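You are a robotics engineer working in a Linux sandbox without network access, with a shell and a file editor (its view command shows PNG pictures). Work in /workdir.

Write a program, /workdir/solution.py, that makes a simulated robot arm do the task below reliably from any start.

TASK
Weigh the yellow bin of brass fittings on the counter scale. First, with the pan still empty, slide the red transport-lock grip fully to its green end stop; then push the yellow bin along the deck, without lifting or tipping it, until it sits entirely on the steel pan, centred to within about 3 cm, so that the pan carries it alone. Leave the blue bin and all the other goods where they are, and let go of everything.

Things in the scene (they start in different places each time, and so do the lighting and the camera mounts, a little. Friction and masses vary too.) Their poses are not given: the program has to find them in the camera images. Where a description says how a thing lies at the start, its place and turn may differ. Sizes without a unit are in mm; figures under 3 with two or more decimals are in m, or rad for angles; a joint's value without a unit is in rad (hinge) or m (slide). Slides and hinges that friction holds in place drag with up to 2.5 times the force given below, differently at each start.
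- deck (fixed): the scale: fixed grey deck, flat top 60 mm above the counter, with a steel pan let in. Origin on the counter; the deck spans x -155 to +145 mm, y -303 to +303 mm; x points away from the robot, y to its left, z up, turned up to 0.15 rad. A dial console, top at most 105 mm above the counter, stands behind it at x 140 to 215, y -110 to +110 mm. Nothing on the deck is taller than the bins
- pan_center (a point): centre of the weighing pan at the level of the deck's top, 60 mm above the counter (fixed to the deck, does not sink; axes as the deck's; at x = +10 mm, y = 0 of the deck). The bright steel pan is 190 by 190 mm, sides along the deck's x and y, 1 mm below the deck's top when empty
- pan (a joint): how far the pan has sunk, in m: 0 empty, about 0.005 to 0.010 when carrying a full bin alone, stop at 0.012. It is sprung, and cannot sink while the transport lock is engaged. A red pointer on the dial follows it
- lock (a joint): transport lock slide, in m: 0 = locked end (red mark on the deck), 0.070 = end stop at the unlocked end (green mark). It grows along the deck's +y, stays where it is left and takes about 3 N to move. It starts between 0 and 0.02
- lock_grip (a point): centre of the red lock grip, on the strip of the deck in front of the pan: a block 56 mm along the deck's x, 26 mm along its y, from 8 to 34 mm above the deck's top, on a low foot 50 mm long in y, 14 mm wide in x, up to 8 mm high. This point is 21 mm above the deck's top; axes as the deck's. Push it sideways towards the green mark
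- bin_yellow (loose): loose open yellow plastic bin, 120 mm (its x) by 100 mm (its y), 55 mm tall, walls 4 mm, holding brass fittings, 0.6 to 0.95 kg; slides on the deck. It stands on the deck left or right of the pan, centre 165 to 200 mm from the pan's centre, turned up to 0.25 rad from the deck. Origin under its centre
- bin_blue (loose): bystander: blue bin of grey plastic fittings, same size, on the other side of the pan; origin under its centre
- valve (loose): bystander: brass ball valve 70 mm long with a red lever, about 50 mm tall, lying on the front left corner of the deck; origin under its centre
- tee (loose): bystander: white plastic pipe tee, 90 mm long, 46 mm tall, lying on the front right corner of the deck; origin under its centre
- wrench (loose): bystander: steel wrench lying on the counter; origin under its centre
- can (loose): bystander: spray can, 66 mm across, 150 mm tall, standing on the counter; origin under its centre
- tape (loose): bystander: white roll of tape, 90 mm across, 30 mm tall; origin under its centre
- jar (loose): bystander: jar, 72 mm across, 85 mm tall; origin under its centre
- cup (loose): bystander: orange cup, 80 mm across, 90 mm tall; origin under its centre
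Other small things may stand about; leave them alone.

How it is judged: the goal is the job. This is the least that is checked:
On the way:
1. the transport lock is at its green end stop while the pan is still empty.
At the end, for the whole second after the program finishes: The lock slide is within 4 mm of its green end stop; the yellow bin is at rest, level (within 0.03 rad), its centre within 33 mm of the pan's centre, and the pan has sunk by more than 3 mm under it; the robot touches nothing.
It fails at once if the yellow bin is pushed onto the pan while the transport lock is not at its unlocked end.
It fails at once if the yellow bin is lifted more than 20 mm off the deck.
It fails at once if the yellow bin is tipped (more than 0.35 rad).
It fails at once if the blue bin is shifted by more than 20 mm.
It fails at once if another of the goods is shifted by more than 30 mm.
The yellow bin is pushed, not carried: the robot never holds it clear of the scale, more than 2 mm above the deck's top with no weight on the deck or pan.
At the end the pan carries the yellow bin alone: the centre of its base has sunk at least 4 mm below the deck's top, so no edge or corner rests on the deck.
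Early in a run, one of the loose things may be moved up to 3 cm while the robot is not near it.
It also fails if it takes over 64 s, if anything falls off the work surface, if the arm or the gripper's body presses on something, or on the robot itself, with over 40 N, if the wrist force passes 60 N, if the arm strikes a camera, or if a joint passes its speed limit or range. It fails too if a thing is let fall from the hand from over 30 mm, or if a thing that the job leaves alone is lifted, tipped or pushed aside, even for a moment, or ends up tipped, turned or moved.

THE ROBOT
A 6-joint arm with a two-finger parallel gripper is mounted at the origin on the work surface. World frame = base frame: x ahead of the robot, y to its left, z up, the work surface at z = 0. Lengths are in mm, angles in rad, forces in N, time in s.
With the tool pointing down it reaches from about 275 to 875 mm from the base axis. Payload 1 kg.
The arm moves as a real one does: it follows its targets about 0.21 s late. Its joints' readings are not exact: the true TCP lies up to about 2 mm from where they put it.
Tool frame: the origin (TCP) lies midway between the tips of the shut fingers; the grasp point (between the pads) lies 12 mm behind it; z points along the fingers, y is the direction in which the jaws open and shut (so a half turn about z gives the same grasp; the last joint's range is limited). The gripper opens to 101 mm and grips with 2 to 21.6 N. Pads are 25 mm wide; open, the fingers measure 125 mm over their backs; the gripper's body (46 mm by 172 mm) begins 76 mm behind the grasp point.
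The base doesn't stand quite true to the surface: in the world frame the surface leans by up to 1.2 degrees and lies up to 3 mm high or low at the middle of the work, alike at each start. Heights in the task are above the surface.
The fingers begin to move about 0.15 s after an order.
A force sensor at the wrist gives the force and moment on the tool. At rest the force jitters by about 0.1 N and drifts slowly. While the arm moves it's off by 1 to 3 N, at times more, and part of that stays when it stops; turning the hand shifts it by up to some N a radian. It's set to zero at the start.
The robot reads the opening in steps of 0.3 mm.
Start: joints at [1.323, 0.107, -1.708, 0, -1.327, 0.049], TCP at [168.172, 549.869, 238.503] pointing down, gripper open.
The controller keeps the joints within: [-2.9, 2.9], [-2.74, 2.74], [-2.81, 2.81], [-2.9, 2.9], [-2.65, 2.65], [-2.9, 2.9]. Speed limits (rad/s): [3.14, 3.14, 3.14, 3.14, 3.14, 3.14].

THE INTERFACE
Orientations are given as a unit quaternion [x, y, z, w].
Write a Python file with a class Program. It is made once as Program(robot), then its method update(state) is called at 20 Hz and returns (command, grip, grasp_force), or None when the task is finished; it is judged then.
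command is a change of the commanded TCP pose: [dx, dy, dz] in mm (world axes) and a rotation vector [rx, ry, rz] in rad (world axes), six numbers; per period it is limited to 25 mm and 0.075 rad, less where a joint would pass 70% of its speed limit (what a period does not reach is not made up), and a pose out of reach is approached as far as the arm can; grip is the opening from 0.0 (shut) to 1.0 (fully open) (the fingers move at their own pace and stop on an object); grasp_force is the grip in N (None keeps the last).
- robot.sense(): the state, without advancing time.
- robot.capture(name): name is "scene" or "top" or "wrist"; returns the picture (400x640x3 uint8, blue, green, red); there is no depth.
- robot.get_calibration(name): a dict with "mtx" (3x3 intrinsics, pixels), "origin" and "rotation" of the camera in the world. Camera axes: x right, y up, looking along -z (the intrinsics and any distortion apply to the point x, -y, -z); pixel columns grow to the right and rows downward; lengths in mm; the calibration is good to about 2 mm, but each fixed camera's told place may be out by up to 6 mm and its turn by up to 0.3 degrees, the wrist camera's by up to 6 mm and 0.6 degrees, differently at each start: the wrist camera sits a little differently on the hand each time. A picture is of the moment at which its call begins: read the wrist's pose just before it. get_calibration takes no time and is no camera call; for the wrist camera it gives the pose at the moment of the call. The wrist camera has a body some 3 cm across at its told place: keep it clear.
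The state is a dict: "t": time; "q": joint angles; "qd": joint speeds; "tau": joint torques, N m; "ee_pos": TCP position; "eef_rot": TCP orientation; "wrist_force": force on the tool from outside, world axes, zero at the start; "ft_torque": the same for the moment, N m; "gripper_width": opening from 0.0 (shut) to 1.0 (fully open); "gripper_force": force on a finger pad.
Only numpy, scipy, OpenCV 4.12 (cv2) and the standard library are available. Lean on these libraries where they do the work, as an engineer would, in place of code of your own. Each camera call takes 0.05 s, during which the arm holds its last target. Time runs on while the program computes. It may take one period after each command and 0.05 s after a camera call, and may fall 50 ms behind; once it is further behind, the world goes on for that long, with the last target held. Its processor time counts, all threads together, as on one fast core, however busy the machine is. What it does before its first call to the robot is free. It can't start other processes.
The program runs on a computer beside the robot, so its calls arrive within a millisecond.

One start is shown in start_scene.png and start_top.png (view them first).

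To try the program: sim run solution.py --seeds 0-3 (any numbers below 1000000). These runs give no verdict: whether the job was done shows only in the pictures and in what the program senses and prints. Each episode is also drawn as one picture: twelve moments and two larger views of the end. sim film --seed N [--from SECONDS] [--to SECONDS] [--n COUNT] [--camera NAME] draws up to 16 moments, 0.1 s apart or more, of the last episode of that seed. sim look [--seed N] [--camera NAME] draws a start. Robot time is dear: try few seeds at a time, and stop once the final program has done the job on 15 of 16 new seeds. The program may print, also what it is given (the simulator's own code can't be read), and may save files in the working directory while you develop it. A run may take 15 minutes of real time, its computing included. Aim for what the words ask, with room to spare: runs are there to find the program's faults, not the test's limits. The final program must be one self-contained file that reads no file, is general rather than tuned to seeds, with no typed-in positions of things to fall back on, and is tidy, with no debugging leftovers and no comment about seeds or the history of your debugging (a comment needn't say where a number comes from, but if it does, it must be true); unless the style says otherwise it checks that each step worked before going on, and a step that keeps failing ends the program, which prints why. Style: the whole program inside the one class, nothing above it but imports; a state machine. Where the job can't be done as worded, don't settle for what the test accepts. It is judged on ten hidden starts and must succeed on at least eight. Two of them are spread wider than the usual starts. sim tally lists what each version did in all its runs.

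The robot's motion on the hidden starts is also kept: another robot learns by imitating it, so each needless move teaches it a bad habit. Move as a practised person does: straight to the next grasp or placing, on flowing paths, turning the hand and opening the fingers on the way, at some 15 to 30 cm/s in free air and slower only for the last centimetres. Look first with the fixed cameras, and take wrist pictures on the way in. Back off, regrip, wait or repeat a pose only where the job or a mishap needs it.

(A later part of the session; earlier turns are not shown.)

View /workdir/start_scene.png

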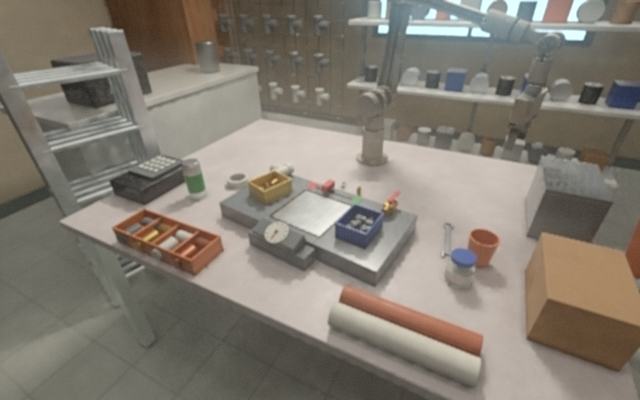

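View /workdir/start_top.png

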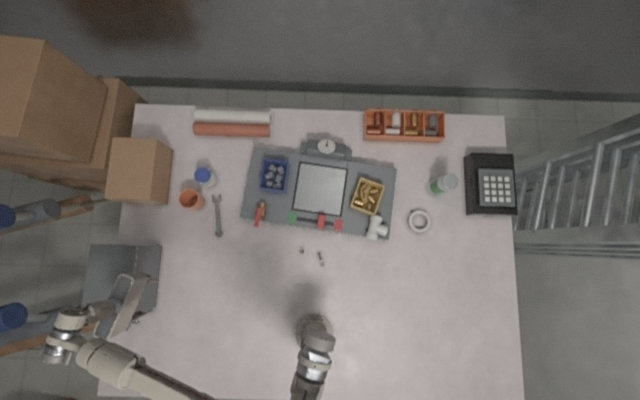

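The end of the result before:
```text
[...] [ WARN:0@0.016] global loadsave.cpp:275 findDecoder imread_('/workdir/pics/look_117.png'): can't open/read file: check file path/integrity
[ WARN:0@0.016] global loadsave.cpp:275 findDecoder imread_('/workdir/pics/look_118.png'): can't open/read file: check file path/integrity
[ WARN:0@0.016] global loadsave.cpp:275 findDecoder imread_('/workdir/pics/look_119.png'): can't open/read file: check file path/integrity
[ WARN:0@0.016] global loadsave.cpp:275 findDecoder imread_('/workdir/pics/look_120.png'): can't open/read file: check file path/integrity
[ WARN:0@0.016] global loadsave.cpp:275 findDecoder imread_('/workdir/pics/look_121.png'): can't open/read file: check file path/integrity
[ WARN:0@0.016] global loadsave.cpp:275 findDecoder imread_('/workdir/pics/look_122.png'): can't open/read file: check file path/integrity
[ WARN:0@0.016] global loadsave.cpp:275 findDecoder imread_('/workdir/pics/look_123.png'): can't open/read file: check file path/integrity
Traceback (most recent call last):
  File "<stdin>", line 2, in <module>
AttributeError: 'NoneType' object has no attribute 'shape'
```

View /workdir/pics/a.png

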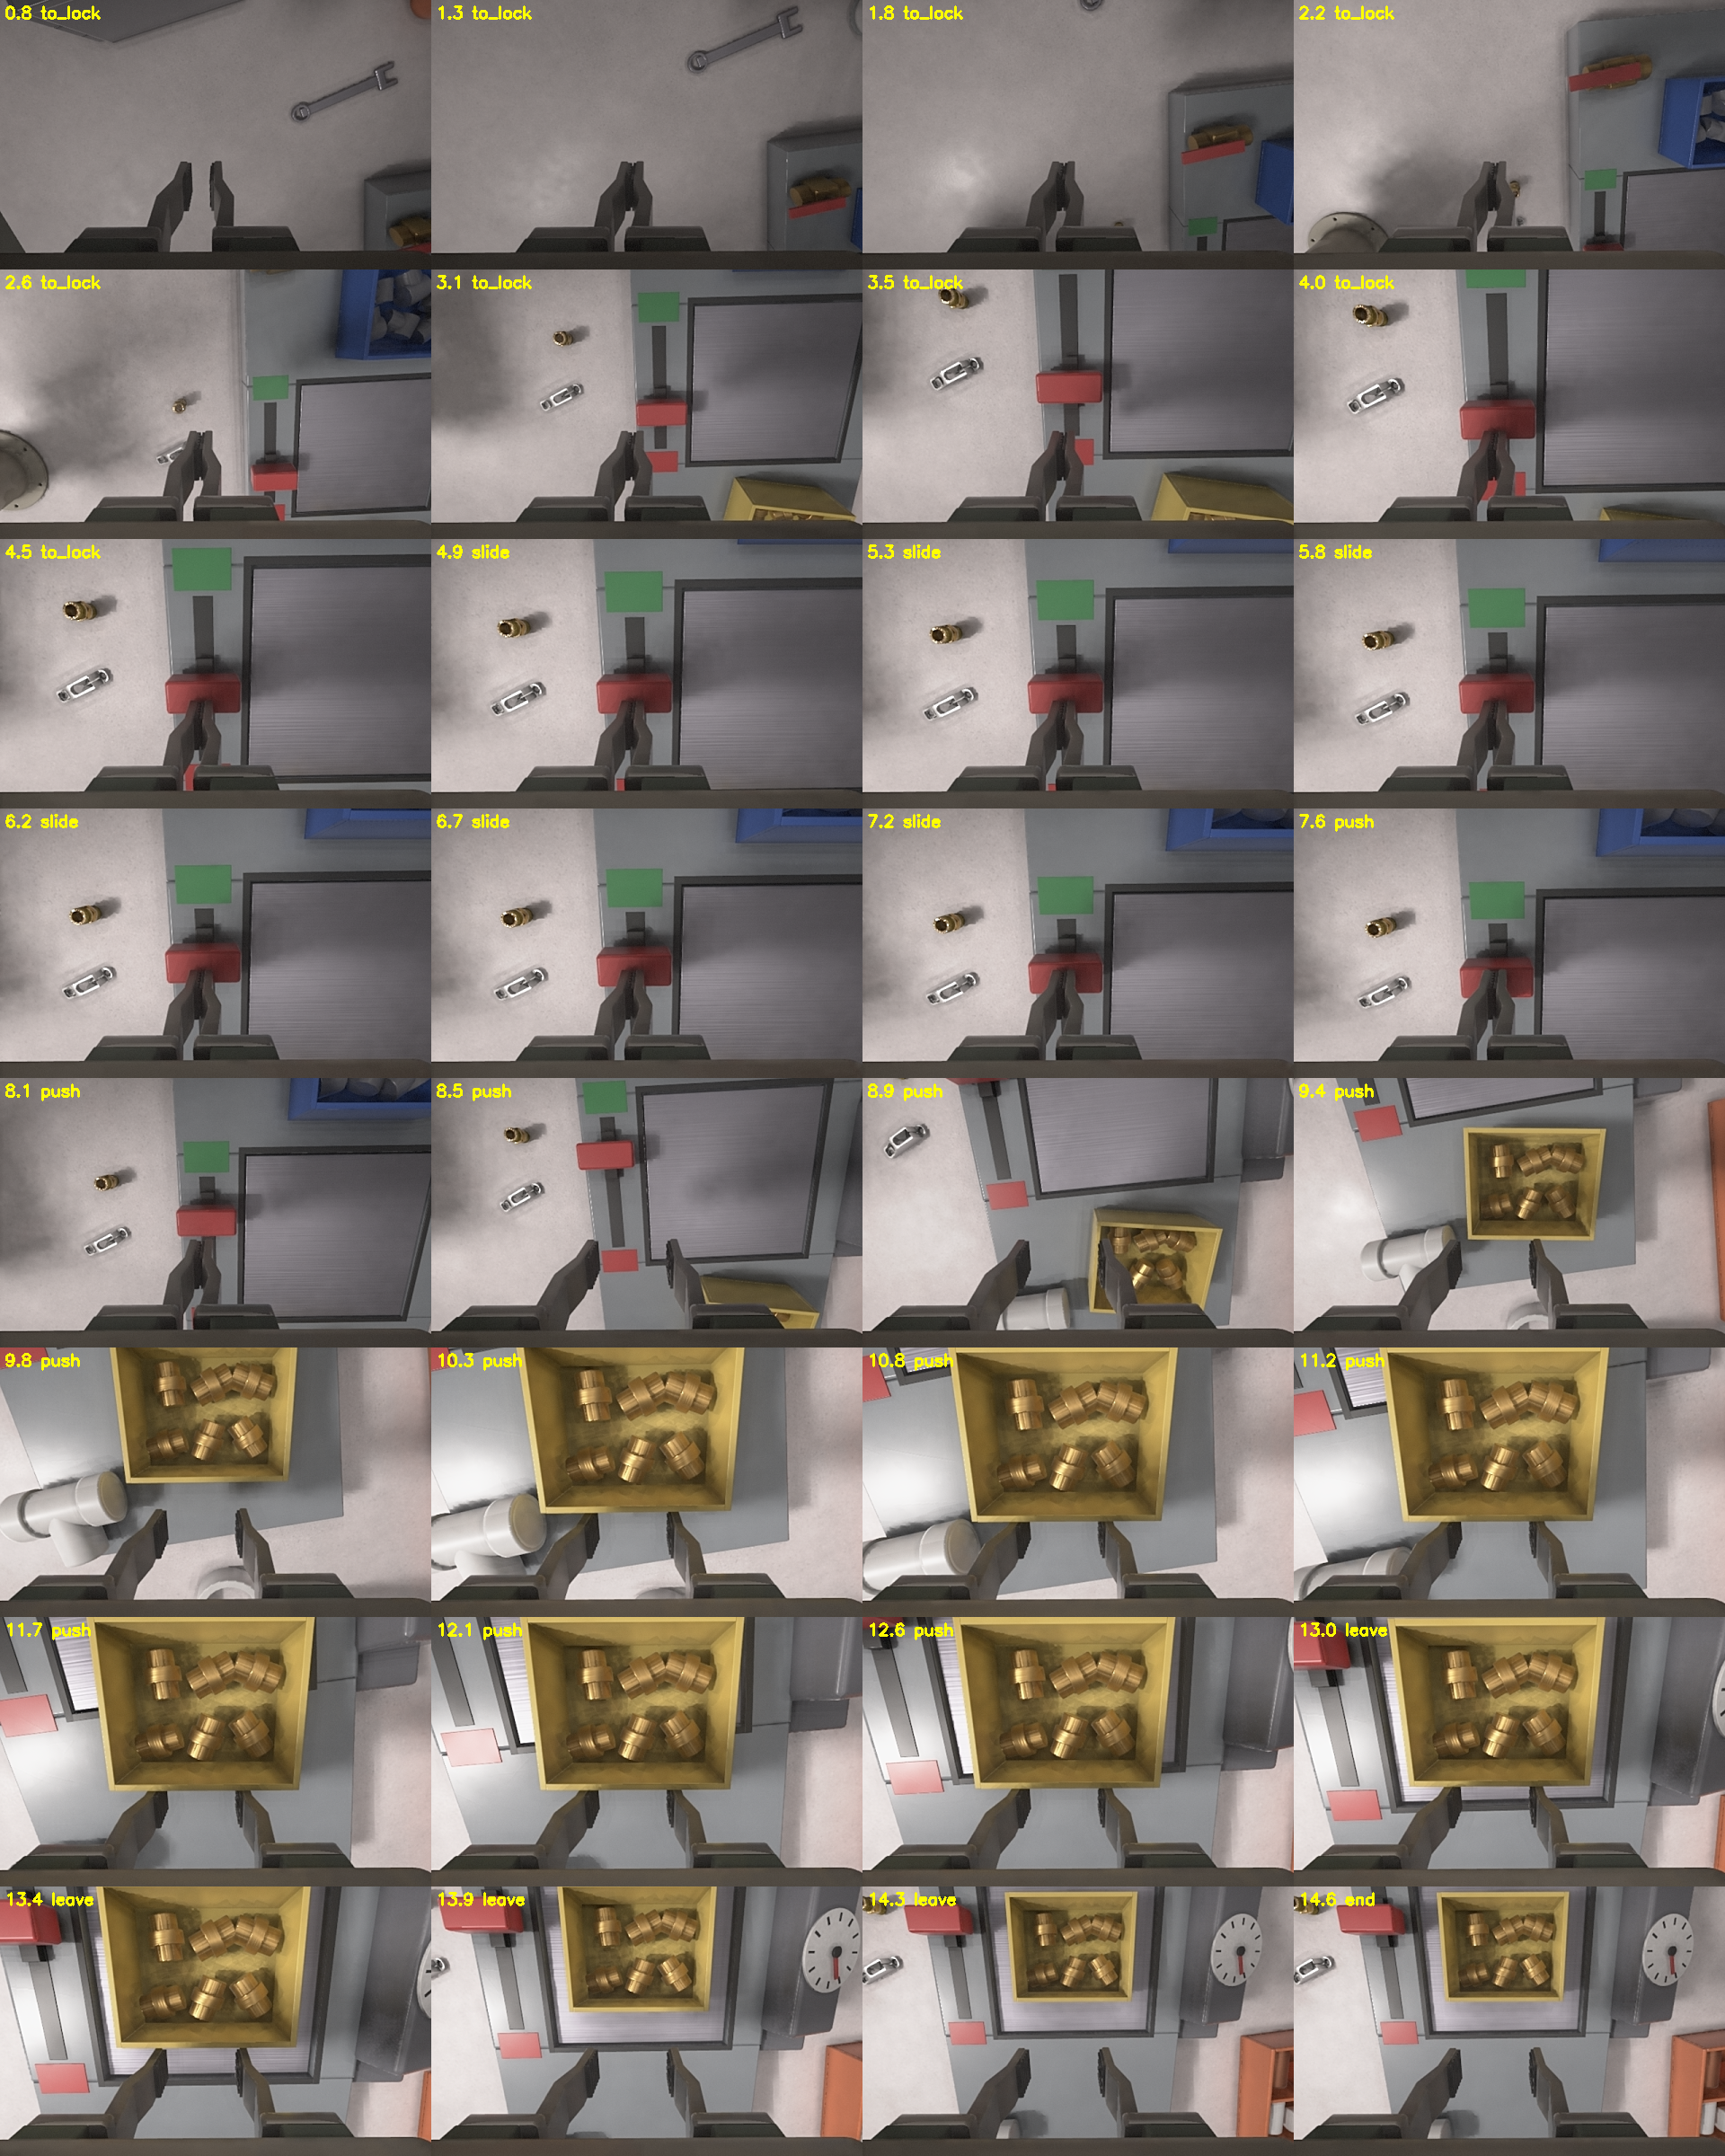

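```bash
cd /workdir; ls pics; python3 - <<'E'
import cv2,numpy as np,glob
fs=sorted(glob.glob('/workdir/pics/look_*'),key=lambda f:int(''.join(c for c in f if c.isdigit())))[-24:]
i=[cv2.imread(f) for f in fs];print(i[0].shape,len(i))
f=i[0].shape[1]/640
i=[cv2.resize(a[int(110*f):int(270*f),int(200*f):int(440*f)],(480,320),interpolation=cv2.INTER_CUBIC) for a in i]
cv2.imwrite('/workdir/pics/c.png',np.vstack([np.hstack(i[k:k+4]) for k in range(0,24,4)]))
E
```

View /workdir/pics/c.png

```text
a.png
b.png
film_9_4.png
look_1.png
look_10.png
look_11.png
look_12.png
look_13.png
look_14.png
look_15.png
look_16.png
look_17.png
look_18.png
look_19.png
look_2.png
look_20.png
look_21.png
look_22.png
look_23.png
look_24.png
look_25.png
look_3.png
look_4.png
look_5.png
look_6.png
look_7.png
look_8.png
look_9.png
(400, 640, 3) 24
```

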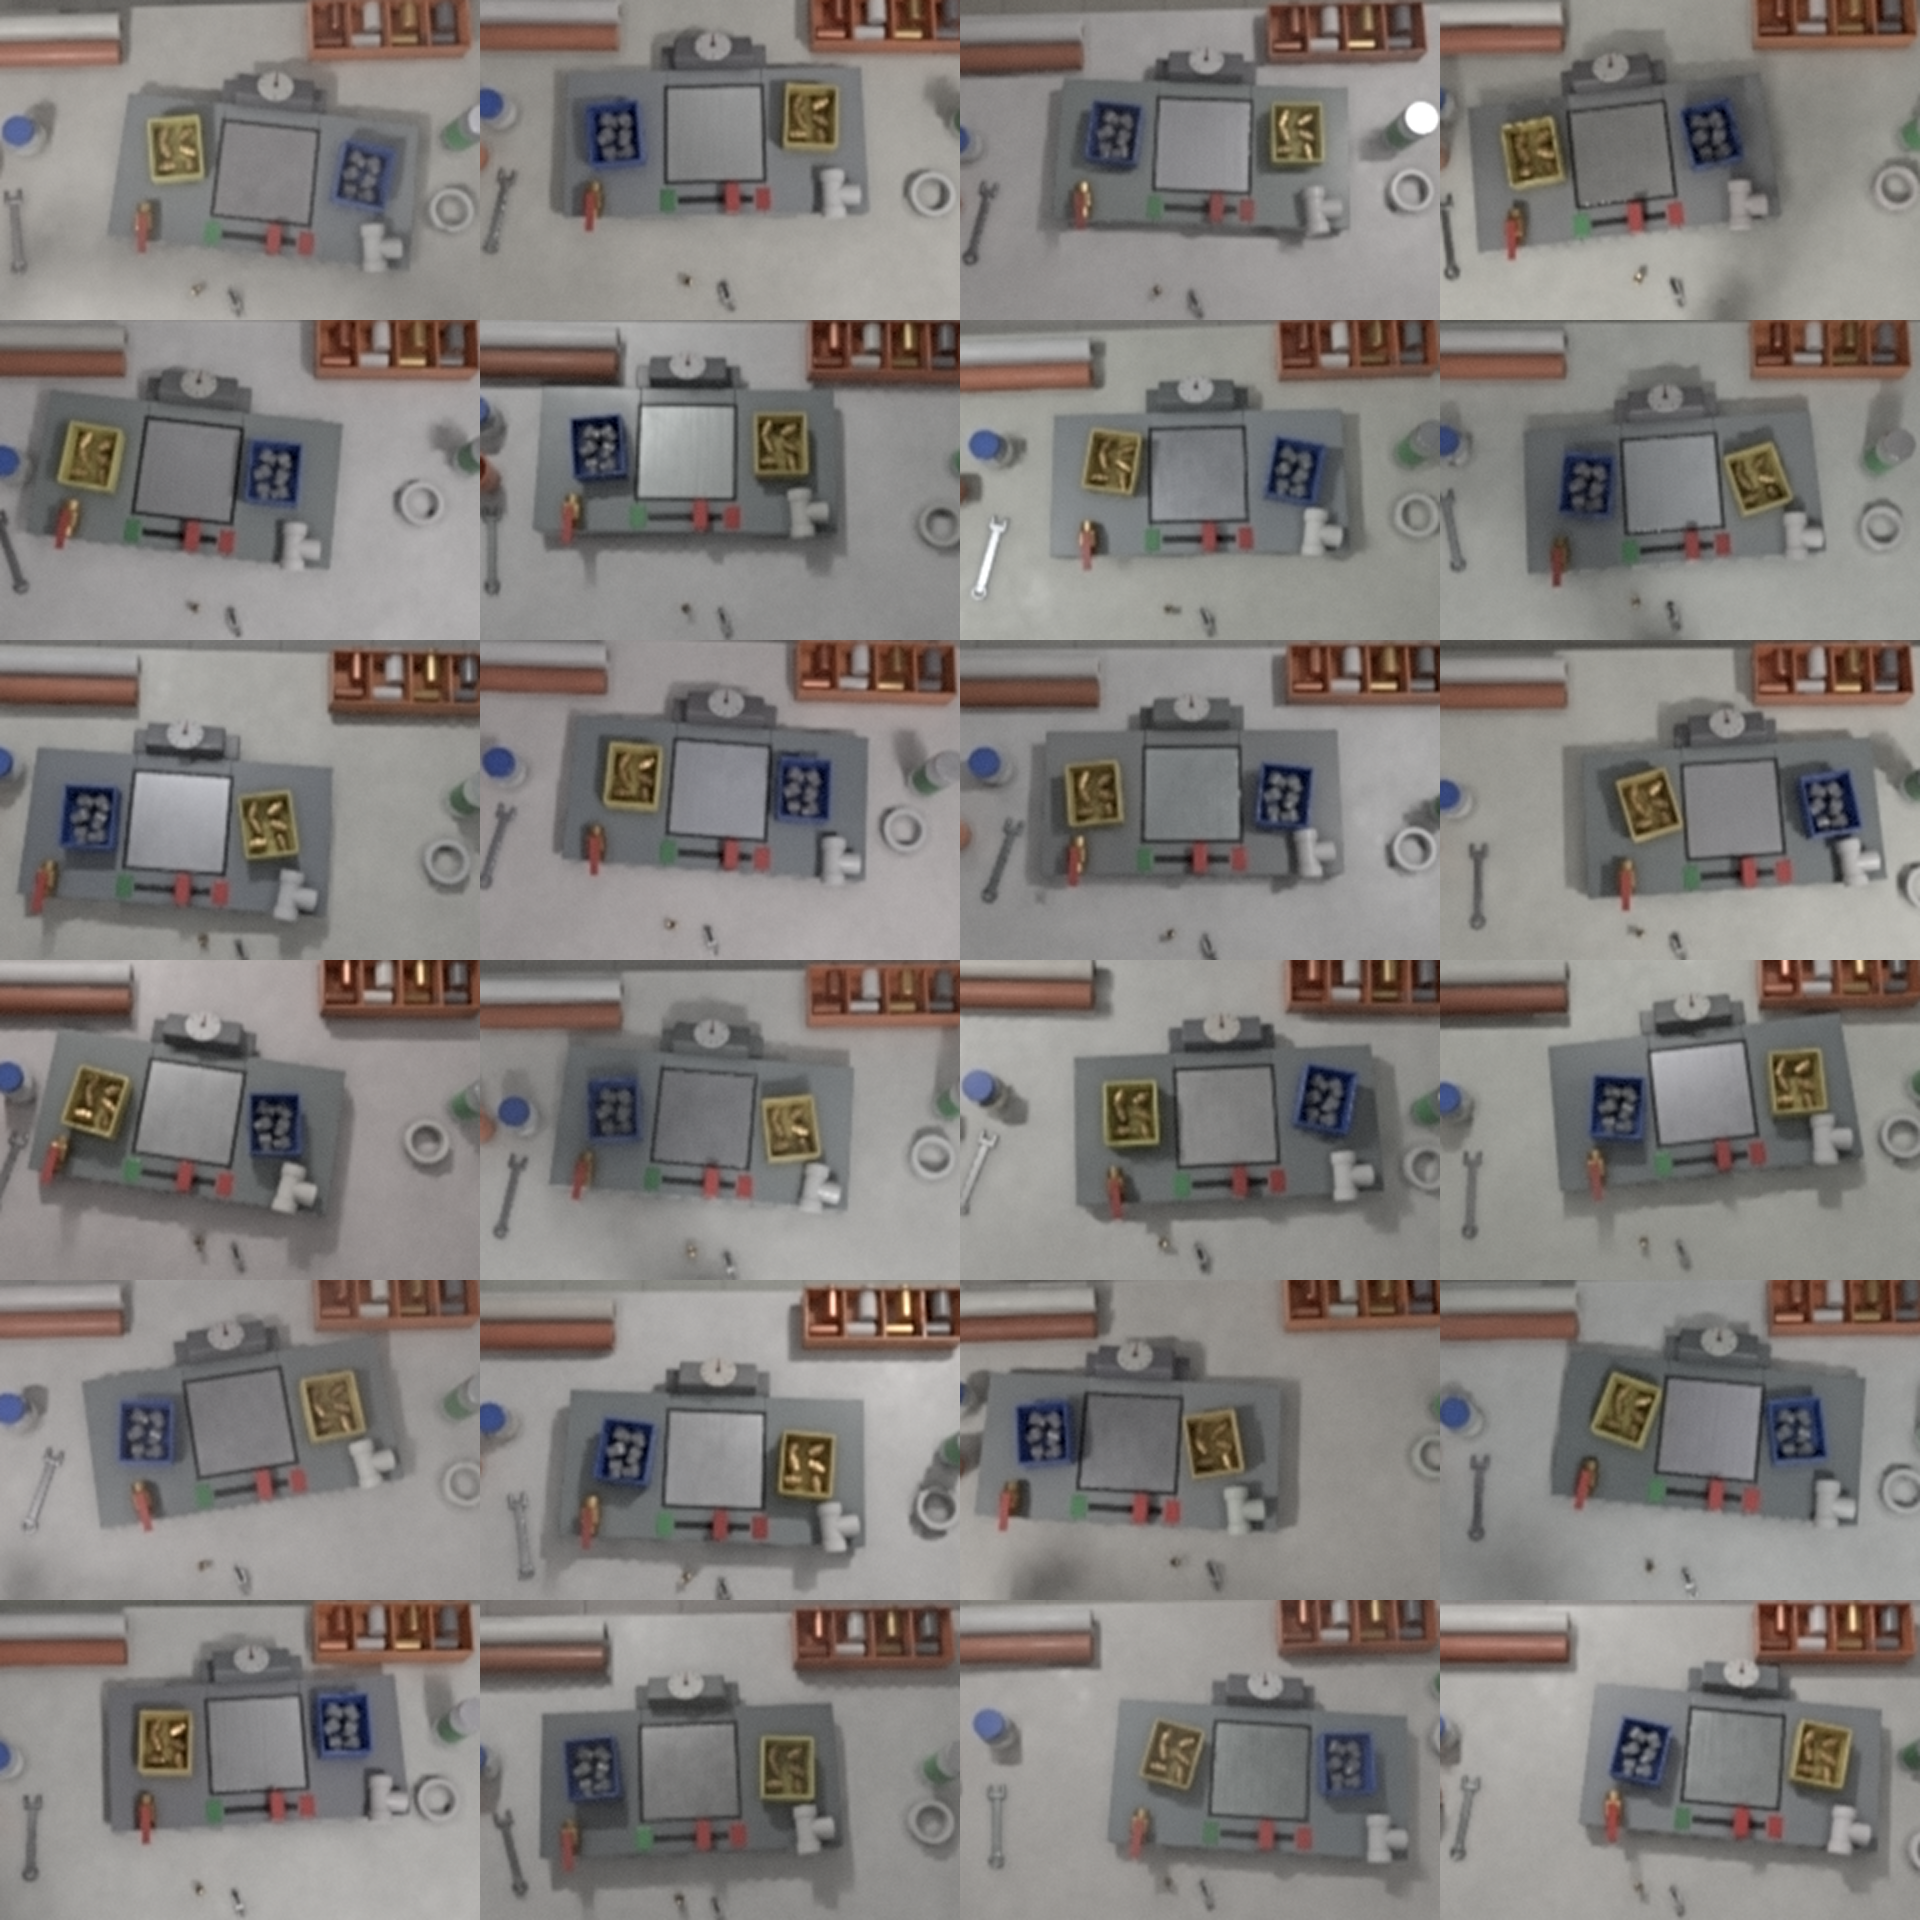

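```bash
cd /workdir; cat > solution.py <<'E'
import cv2
import numpy as np
from scipy.ndimage import gaussian_filter1d
from scipy.spatial.transform import Rotation


class Program:
    """Unlock the counter scale, then push the yellow bin onto its pan.

    States: survey > approach_lock > slide_lock > approach_bin > push_bin > withdraw > done.
    A step that fails goes through `recover` and is tried again.

    Things have poses (x, y, yaw); the hand has (x, y, z, yaw) and always points down. At hand
    yaw 0 the jaws open along x and the wrist camera is on the +y side. Units: mm, rad, N, s.
    """

    PERIOD = 0.05
    START_COMMAND = (168.172, 549.869, 238.503, 1.274 - np.pi / 2)  # the robot's stated start

    # The scale and the bin. A box is (half x, half y, bottom z, top z).
    DECK_Z = 60.0
    DECK_HALF_Y = 303.0
    PAN_HALF = 95.0
    OUTLINE = (99.0, 99.0, 60.0, 60.0)  # middle of the dark line round the pan
    BIN = (60.0, 50.0, 60.0, 115.0)
    GRIP = (27.0, 12.0, 68.0, 94.0)  # as it appears, with its rounded edges
    LOCK_X, LOCK_END_Y = -135.0, 35.0  # the unlocked grip, from the pan's centre

    # The hand. Heights are of the fingertips above the deck.
    FINGER_EDGE = 10.0  # from the TCP to the fingers' pushing edge
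    FINGER_THICKNESS = 12.0
    FULL_OPENING = 101.0
    LANDING_GAP = 22.0
    TRAVEL_HEIGHT, LOCK_HEIGHT, PUSH_HEIGHT = 95.0, 20.0, 25.0
    ACCELERATION = 700.0

    END_STOP_FORCE = 12.0
    BUMP_FORCE = 12.0
    JAM_FORCE = 25.0
    CENTRE_TOLERANCE = 20.0
    MAX_RETRIES = 3
    TIME_LIMIT = 58.0

    def __init__(self, robot):
        self.robot = robot
        self.step = self.survey
        self.retries = 0
        self.opening = 1.0
        self.target = np.array(self.START_COMMAND)
        self.sent = self.target.copy()
        self.forces = []
        self.force_zero = np.zeros(3)

    def update(self, state):
        self.state = state
        self.forces = self.forces[-3:] + [state["wrist_force"]]
        if state["t"] > self.TIME_LIMIT:
            self.finish(f"Stopped: out of time in {self.step.__name__}.")
        else:
            self.step()
        if self.step is None:
            return None
        move = self.target - self.sent
        move[:3] *= min(1.0, 24.0 / (np.linalg.norm(move[:3]) + 1e-9))
        move[3] = np.clip(move[3], -0.072, 0.072)
        self.sent += move
        return np.r_[move[:3], 0.0, 0.0, move[3]], self.opening, 15.0

    # ------------------------------------------------------------------ states

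    def survey(self):
        """Find the pan, the grip and the bin from above, and set off for the lock."""
        view = self.look("top")
        self.pan = self.top_pan = self.find_pan(view)
        if self.pan is not None:
            self.grip = self.find_grip(view, self.pan)
            self.bin = self.find_bin(view, self.pan)
        if self.pan is None or self.grip is None or self.bin is None:
            self.retries += 1
            if self.retries > self.MAX_RETRIES:
                self.finish("Stopped: the top camera doesn't show the pan, the grip and the bin.")
            return
        # The hand works turned so that its camera will be over the bin during the push.
        self.side = np.sign(self.relative(self.pan, self.bin)[1])
        self.hand_turn = -np.pi if self.side > 0 else 0.0
        self.start_lock()

    def start_lock(self):
        self.opening = 0.0
        self.plan(self.lock_route)
        self.looks = [self.passes[0] - 0.35, self.passes[0] - 0.05]
        self.step = self.approach_lock

    def approach_lock(self):
        """Fly to the red side of the grip and come down, aiming by the wrist camera."""
        self.follow()
        if self.look_due():
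            self.sight_lock(self.look("wrist"))
            self.steer(0.3)
        if self.bumped(self.passes[0] + 0.2):
            self.retry("the fingers hit something beside the lock", self.start_lock)
        elif self.clock > self.passes[1]:
            self.step = self.slide_lock

    def slide_lock(self):
        """Push the grip towards the green mark until its end stop is felt."""
        arrived = self.follow()
        resistance = -self.force()[:2] @ self.axes(self.pan)[1]
        grip_y = self.relative(self.pan, self.hand())[1] + self.FINGER_EDGE + self.GRIP[1]
        if resistance > self.END_STOP_FORCE and grip_y > self.LOCK_END_Y - 12:
            self.target[:2] = self.hand()[:2]
            self.grip = self.compose(self.pan, (self.LOCK_X, self.LOCK_END_Y, 0))
            self.start_bin()
        elif np.linalg.norm(self.force()) > self.JAM_FORCE:
            self.retry("the lock jams before its end stop", self.start_lock)
        elif arrived:
            self.retry("the lock's end stop was not felt", self.start_lock)

    def start_bin(self):
        self.lift_from = self.hand()
        self.plan(self.bin_route)
        self.looks = [0.25]
        self.step = self.leave_lock

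    def leave_lock(self):
        """Rise from the grip, and see from above where the bin and its neighbours are now."""
        self.follow()
        if self.look_due():
            self.sight_neighbours(self.look("top"))
            self.steer(0.8)
        if self.clock > self.passes[1]:
            self.opening = self.spread / self.FULL_OPENING
            self.looks = [self.passes[1] + 0.4]
            self.step = self.check_lock

    def check_lock(self):
        """In passing over the grip, see that it stayed at the green end."""
        self.follow()
        if not self.look_due():
            return
        view = self.look("wrist")
        self.sight_pan(view)
        grip = self.find_grip(view, self.pan)
        if grip is not None and self.relative(self.pan, grip)[1] < self.LOCK_END_Y - 6:
            self.grip = grip
            self.retry("the grip is short of its end stop", self.start_lock)
        else:
            self.start_approach_bin()

    def start_approach_bin(self):
        self.looks = [self.passes[2] - 0.25, self.passes[2] + 0.05]
        self.step = self.approach_bin

    def approach_bin(self):
        """Cross over the bin and come down behind its outer wall."""
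        self.follow()
        if self.look_due():
            self.sight_bin(self.look("wrist"))
            self.steer(0.3)
        if self.bumped(self.passes[2] + 0.2):
            self.retry("the fingers hit something behind the bin", self.restart_bin)
        elif self.clock > self.passes[4]:
            self.looks = list(np.arange(self.times[-1] - 0.5, self.clock + 0.4, -0.5)[::-1])
            self.step = self.push_bin

    def push_bin(self):
        """Push straight for the pan's centre, squaring the bin and making up for any slip."""
        arrived = self.follow()
        if self.look_due():
            held = self.hand()[[0, 1, 3]] - (0, 0, self.hand_turn)
            expected = self.compose(held, np.r_[-self.contact, 0])
            seen = self.fit_box(self.look("wrist"), expected, self.BIN, self.yellowness, 20)
            if seen is not None:
                self.contact = -self.relative(held, seen)[:2]
                self.steer(self.times[-1] - self.clock, legs=1)
        if np.linalg.norm(self.force()) > self.JAM_FORCE:
            self.retry("the bin is stuck", self.restart_bin)
        elif arrived and np.linalg.norm(self.hand()[:2] - self.target[:2]) < 5:
            self.plan(lambda: self.lift_route(self.target))
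            self.step = self.withdraw

    def withdraw(self):
        """Draw the fingers away and up, then see whether the bin is wholly on the pan."""
        if not self.follow():
            return
        view = self.look("wrist")
        self.sight_pan(view)
        if not self.sight_bin(view):
            self.retry("the bin is not to be seen", self.restart_bin)
        elif self.bin_is_placed():
            self.finish(f"Done: the bin is {np.linalg.norm(self.bin[:2] - self.pan[:2]):.0f} mm from the pan's centre.")
        else:
            self.retry("the bin is not centred on the pan", self.restart_bin)

    def restart_bin(self):
        x, y, _ = self.relative(self.pan, self.bin)
        if self.bin_is_placed():
            self.finish("Done: the bin is on the pan.")
        elif self.side * y < abs(x):
            self.finish(f"Stopped: the bin is at ({x:.0f}, {y:.0f}) mm on the pan; pushing on won't centre it.")
        else:
            self.lift_from = None
            self.contact = self.planned_contact()
            self.plan(self.bin_route)
            self.start_approach_bin()

    def retry(self, reason, restart):
        print(f"Mishap: {reason}.")
        self.retries += 1
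        self.reason, self.restart = reason, restart
        self.target[:3] = self.hand()[:3]
        self.plan(lambda: self.lift_route(self.target))
        self.step = self.recover

    def recover(self):
        """Lift clear, look again, and repeat the failed step unless it keeps failing."""
        if not self.follow():
            return
        if self.retries > self.MAX_RETRIES:
            self.finish(f"Stopped: {self.reason}, and {self.MAX_RETRIES} more tries didn't help.")
            return
        view = self.look("wrist")
        self.sight_pan(view)
        self.sight_bin(view)
        grip = self.find_grip(view, self.pan)
        if grip is not None:
            self.grip = grip
        self.restart()

    def finish(self, message):
        print(message)
        self.step = None

    # ------------------------------------------------------------------ routes: [(hand pose, speed), ...]

    def lock_route(self):
        behind = self.FINGER_EDGE + self.GRIP[1]
        touch, stop = self.relative(self.pan, self.grip)[1] - behind, self.LOCK_END_Y - behind
        legs = [(touch - self.LANDING_GAP, self.TRAVEL_HEIGHT, 280), (touch - self.LANDING_GAP, self.LOCK_HEIGHT, 160),
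                (touch - 5, self.LOCK_HEIGHT, 70), (max(stop - 4, touch - 2), self.LOCK_HEIGHT, 70),
                (stop + 25, self.LOCK_HEIGHT, 25)]
        return [(self.hand_at(self.pan, self.LOCK_X, y, height), speed) for y, height, speed in legs]

    def bin_route(self):
        x, touch = self.planned_contact()
        landing = touch + self.side * self.LANDING_GAP
        return [(self.hand_at(self.bin, x, landing, self.TRAVEL_HEIGHT), 260),
                (self.hand_at(self.bin, x, landing, self.PUSH_HEIGHT), 160),
                (self.hand_at(self.bin, x, touch - self.side * 4, self.PUSH_HEIGHT), 60),
                (self.hand_at(self.pan, *self.contact, self.PUSH_HEIGHT), 100)]
E
echo
```

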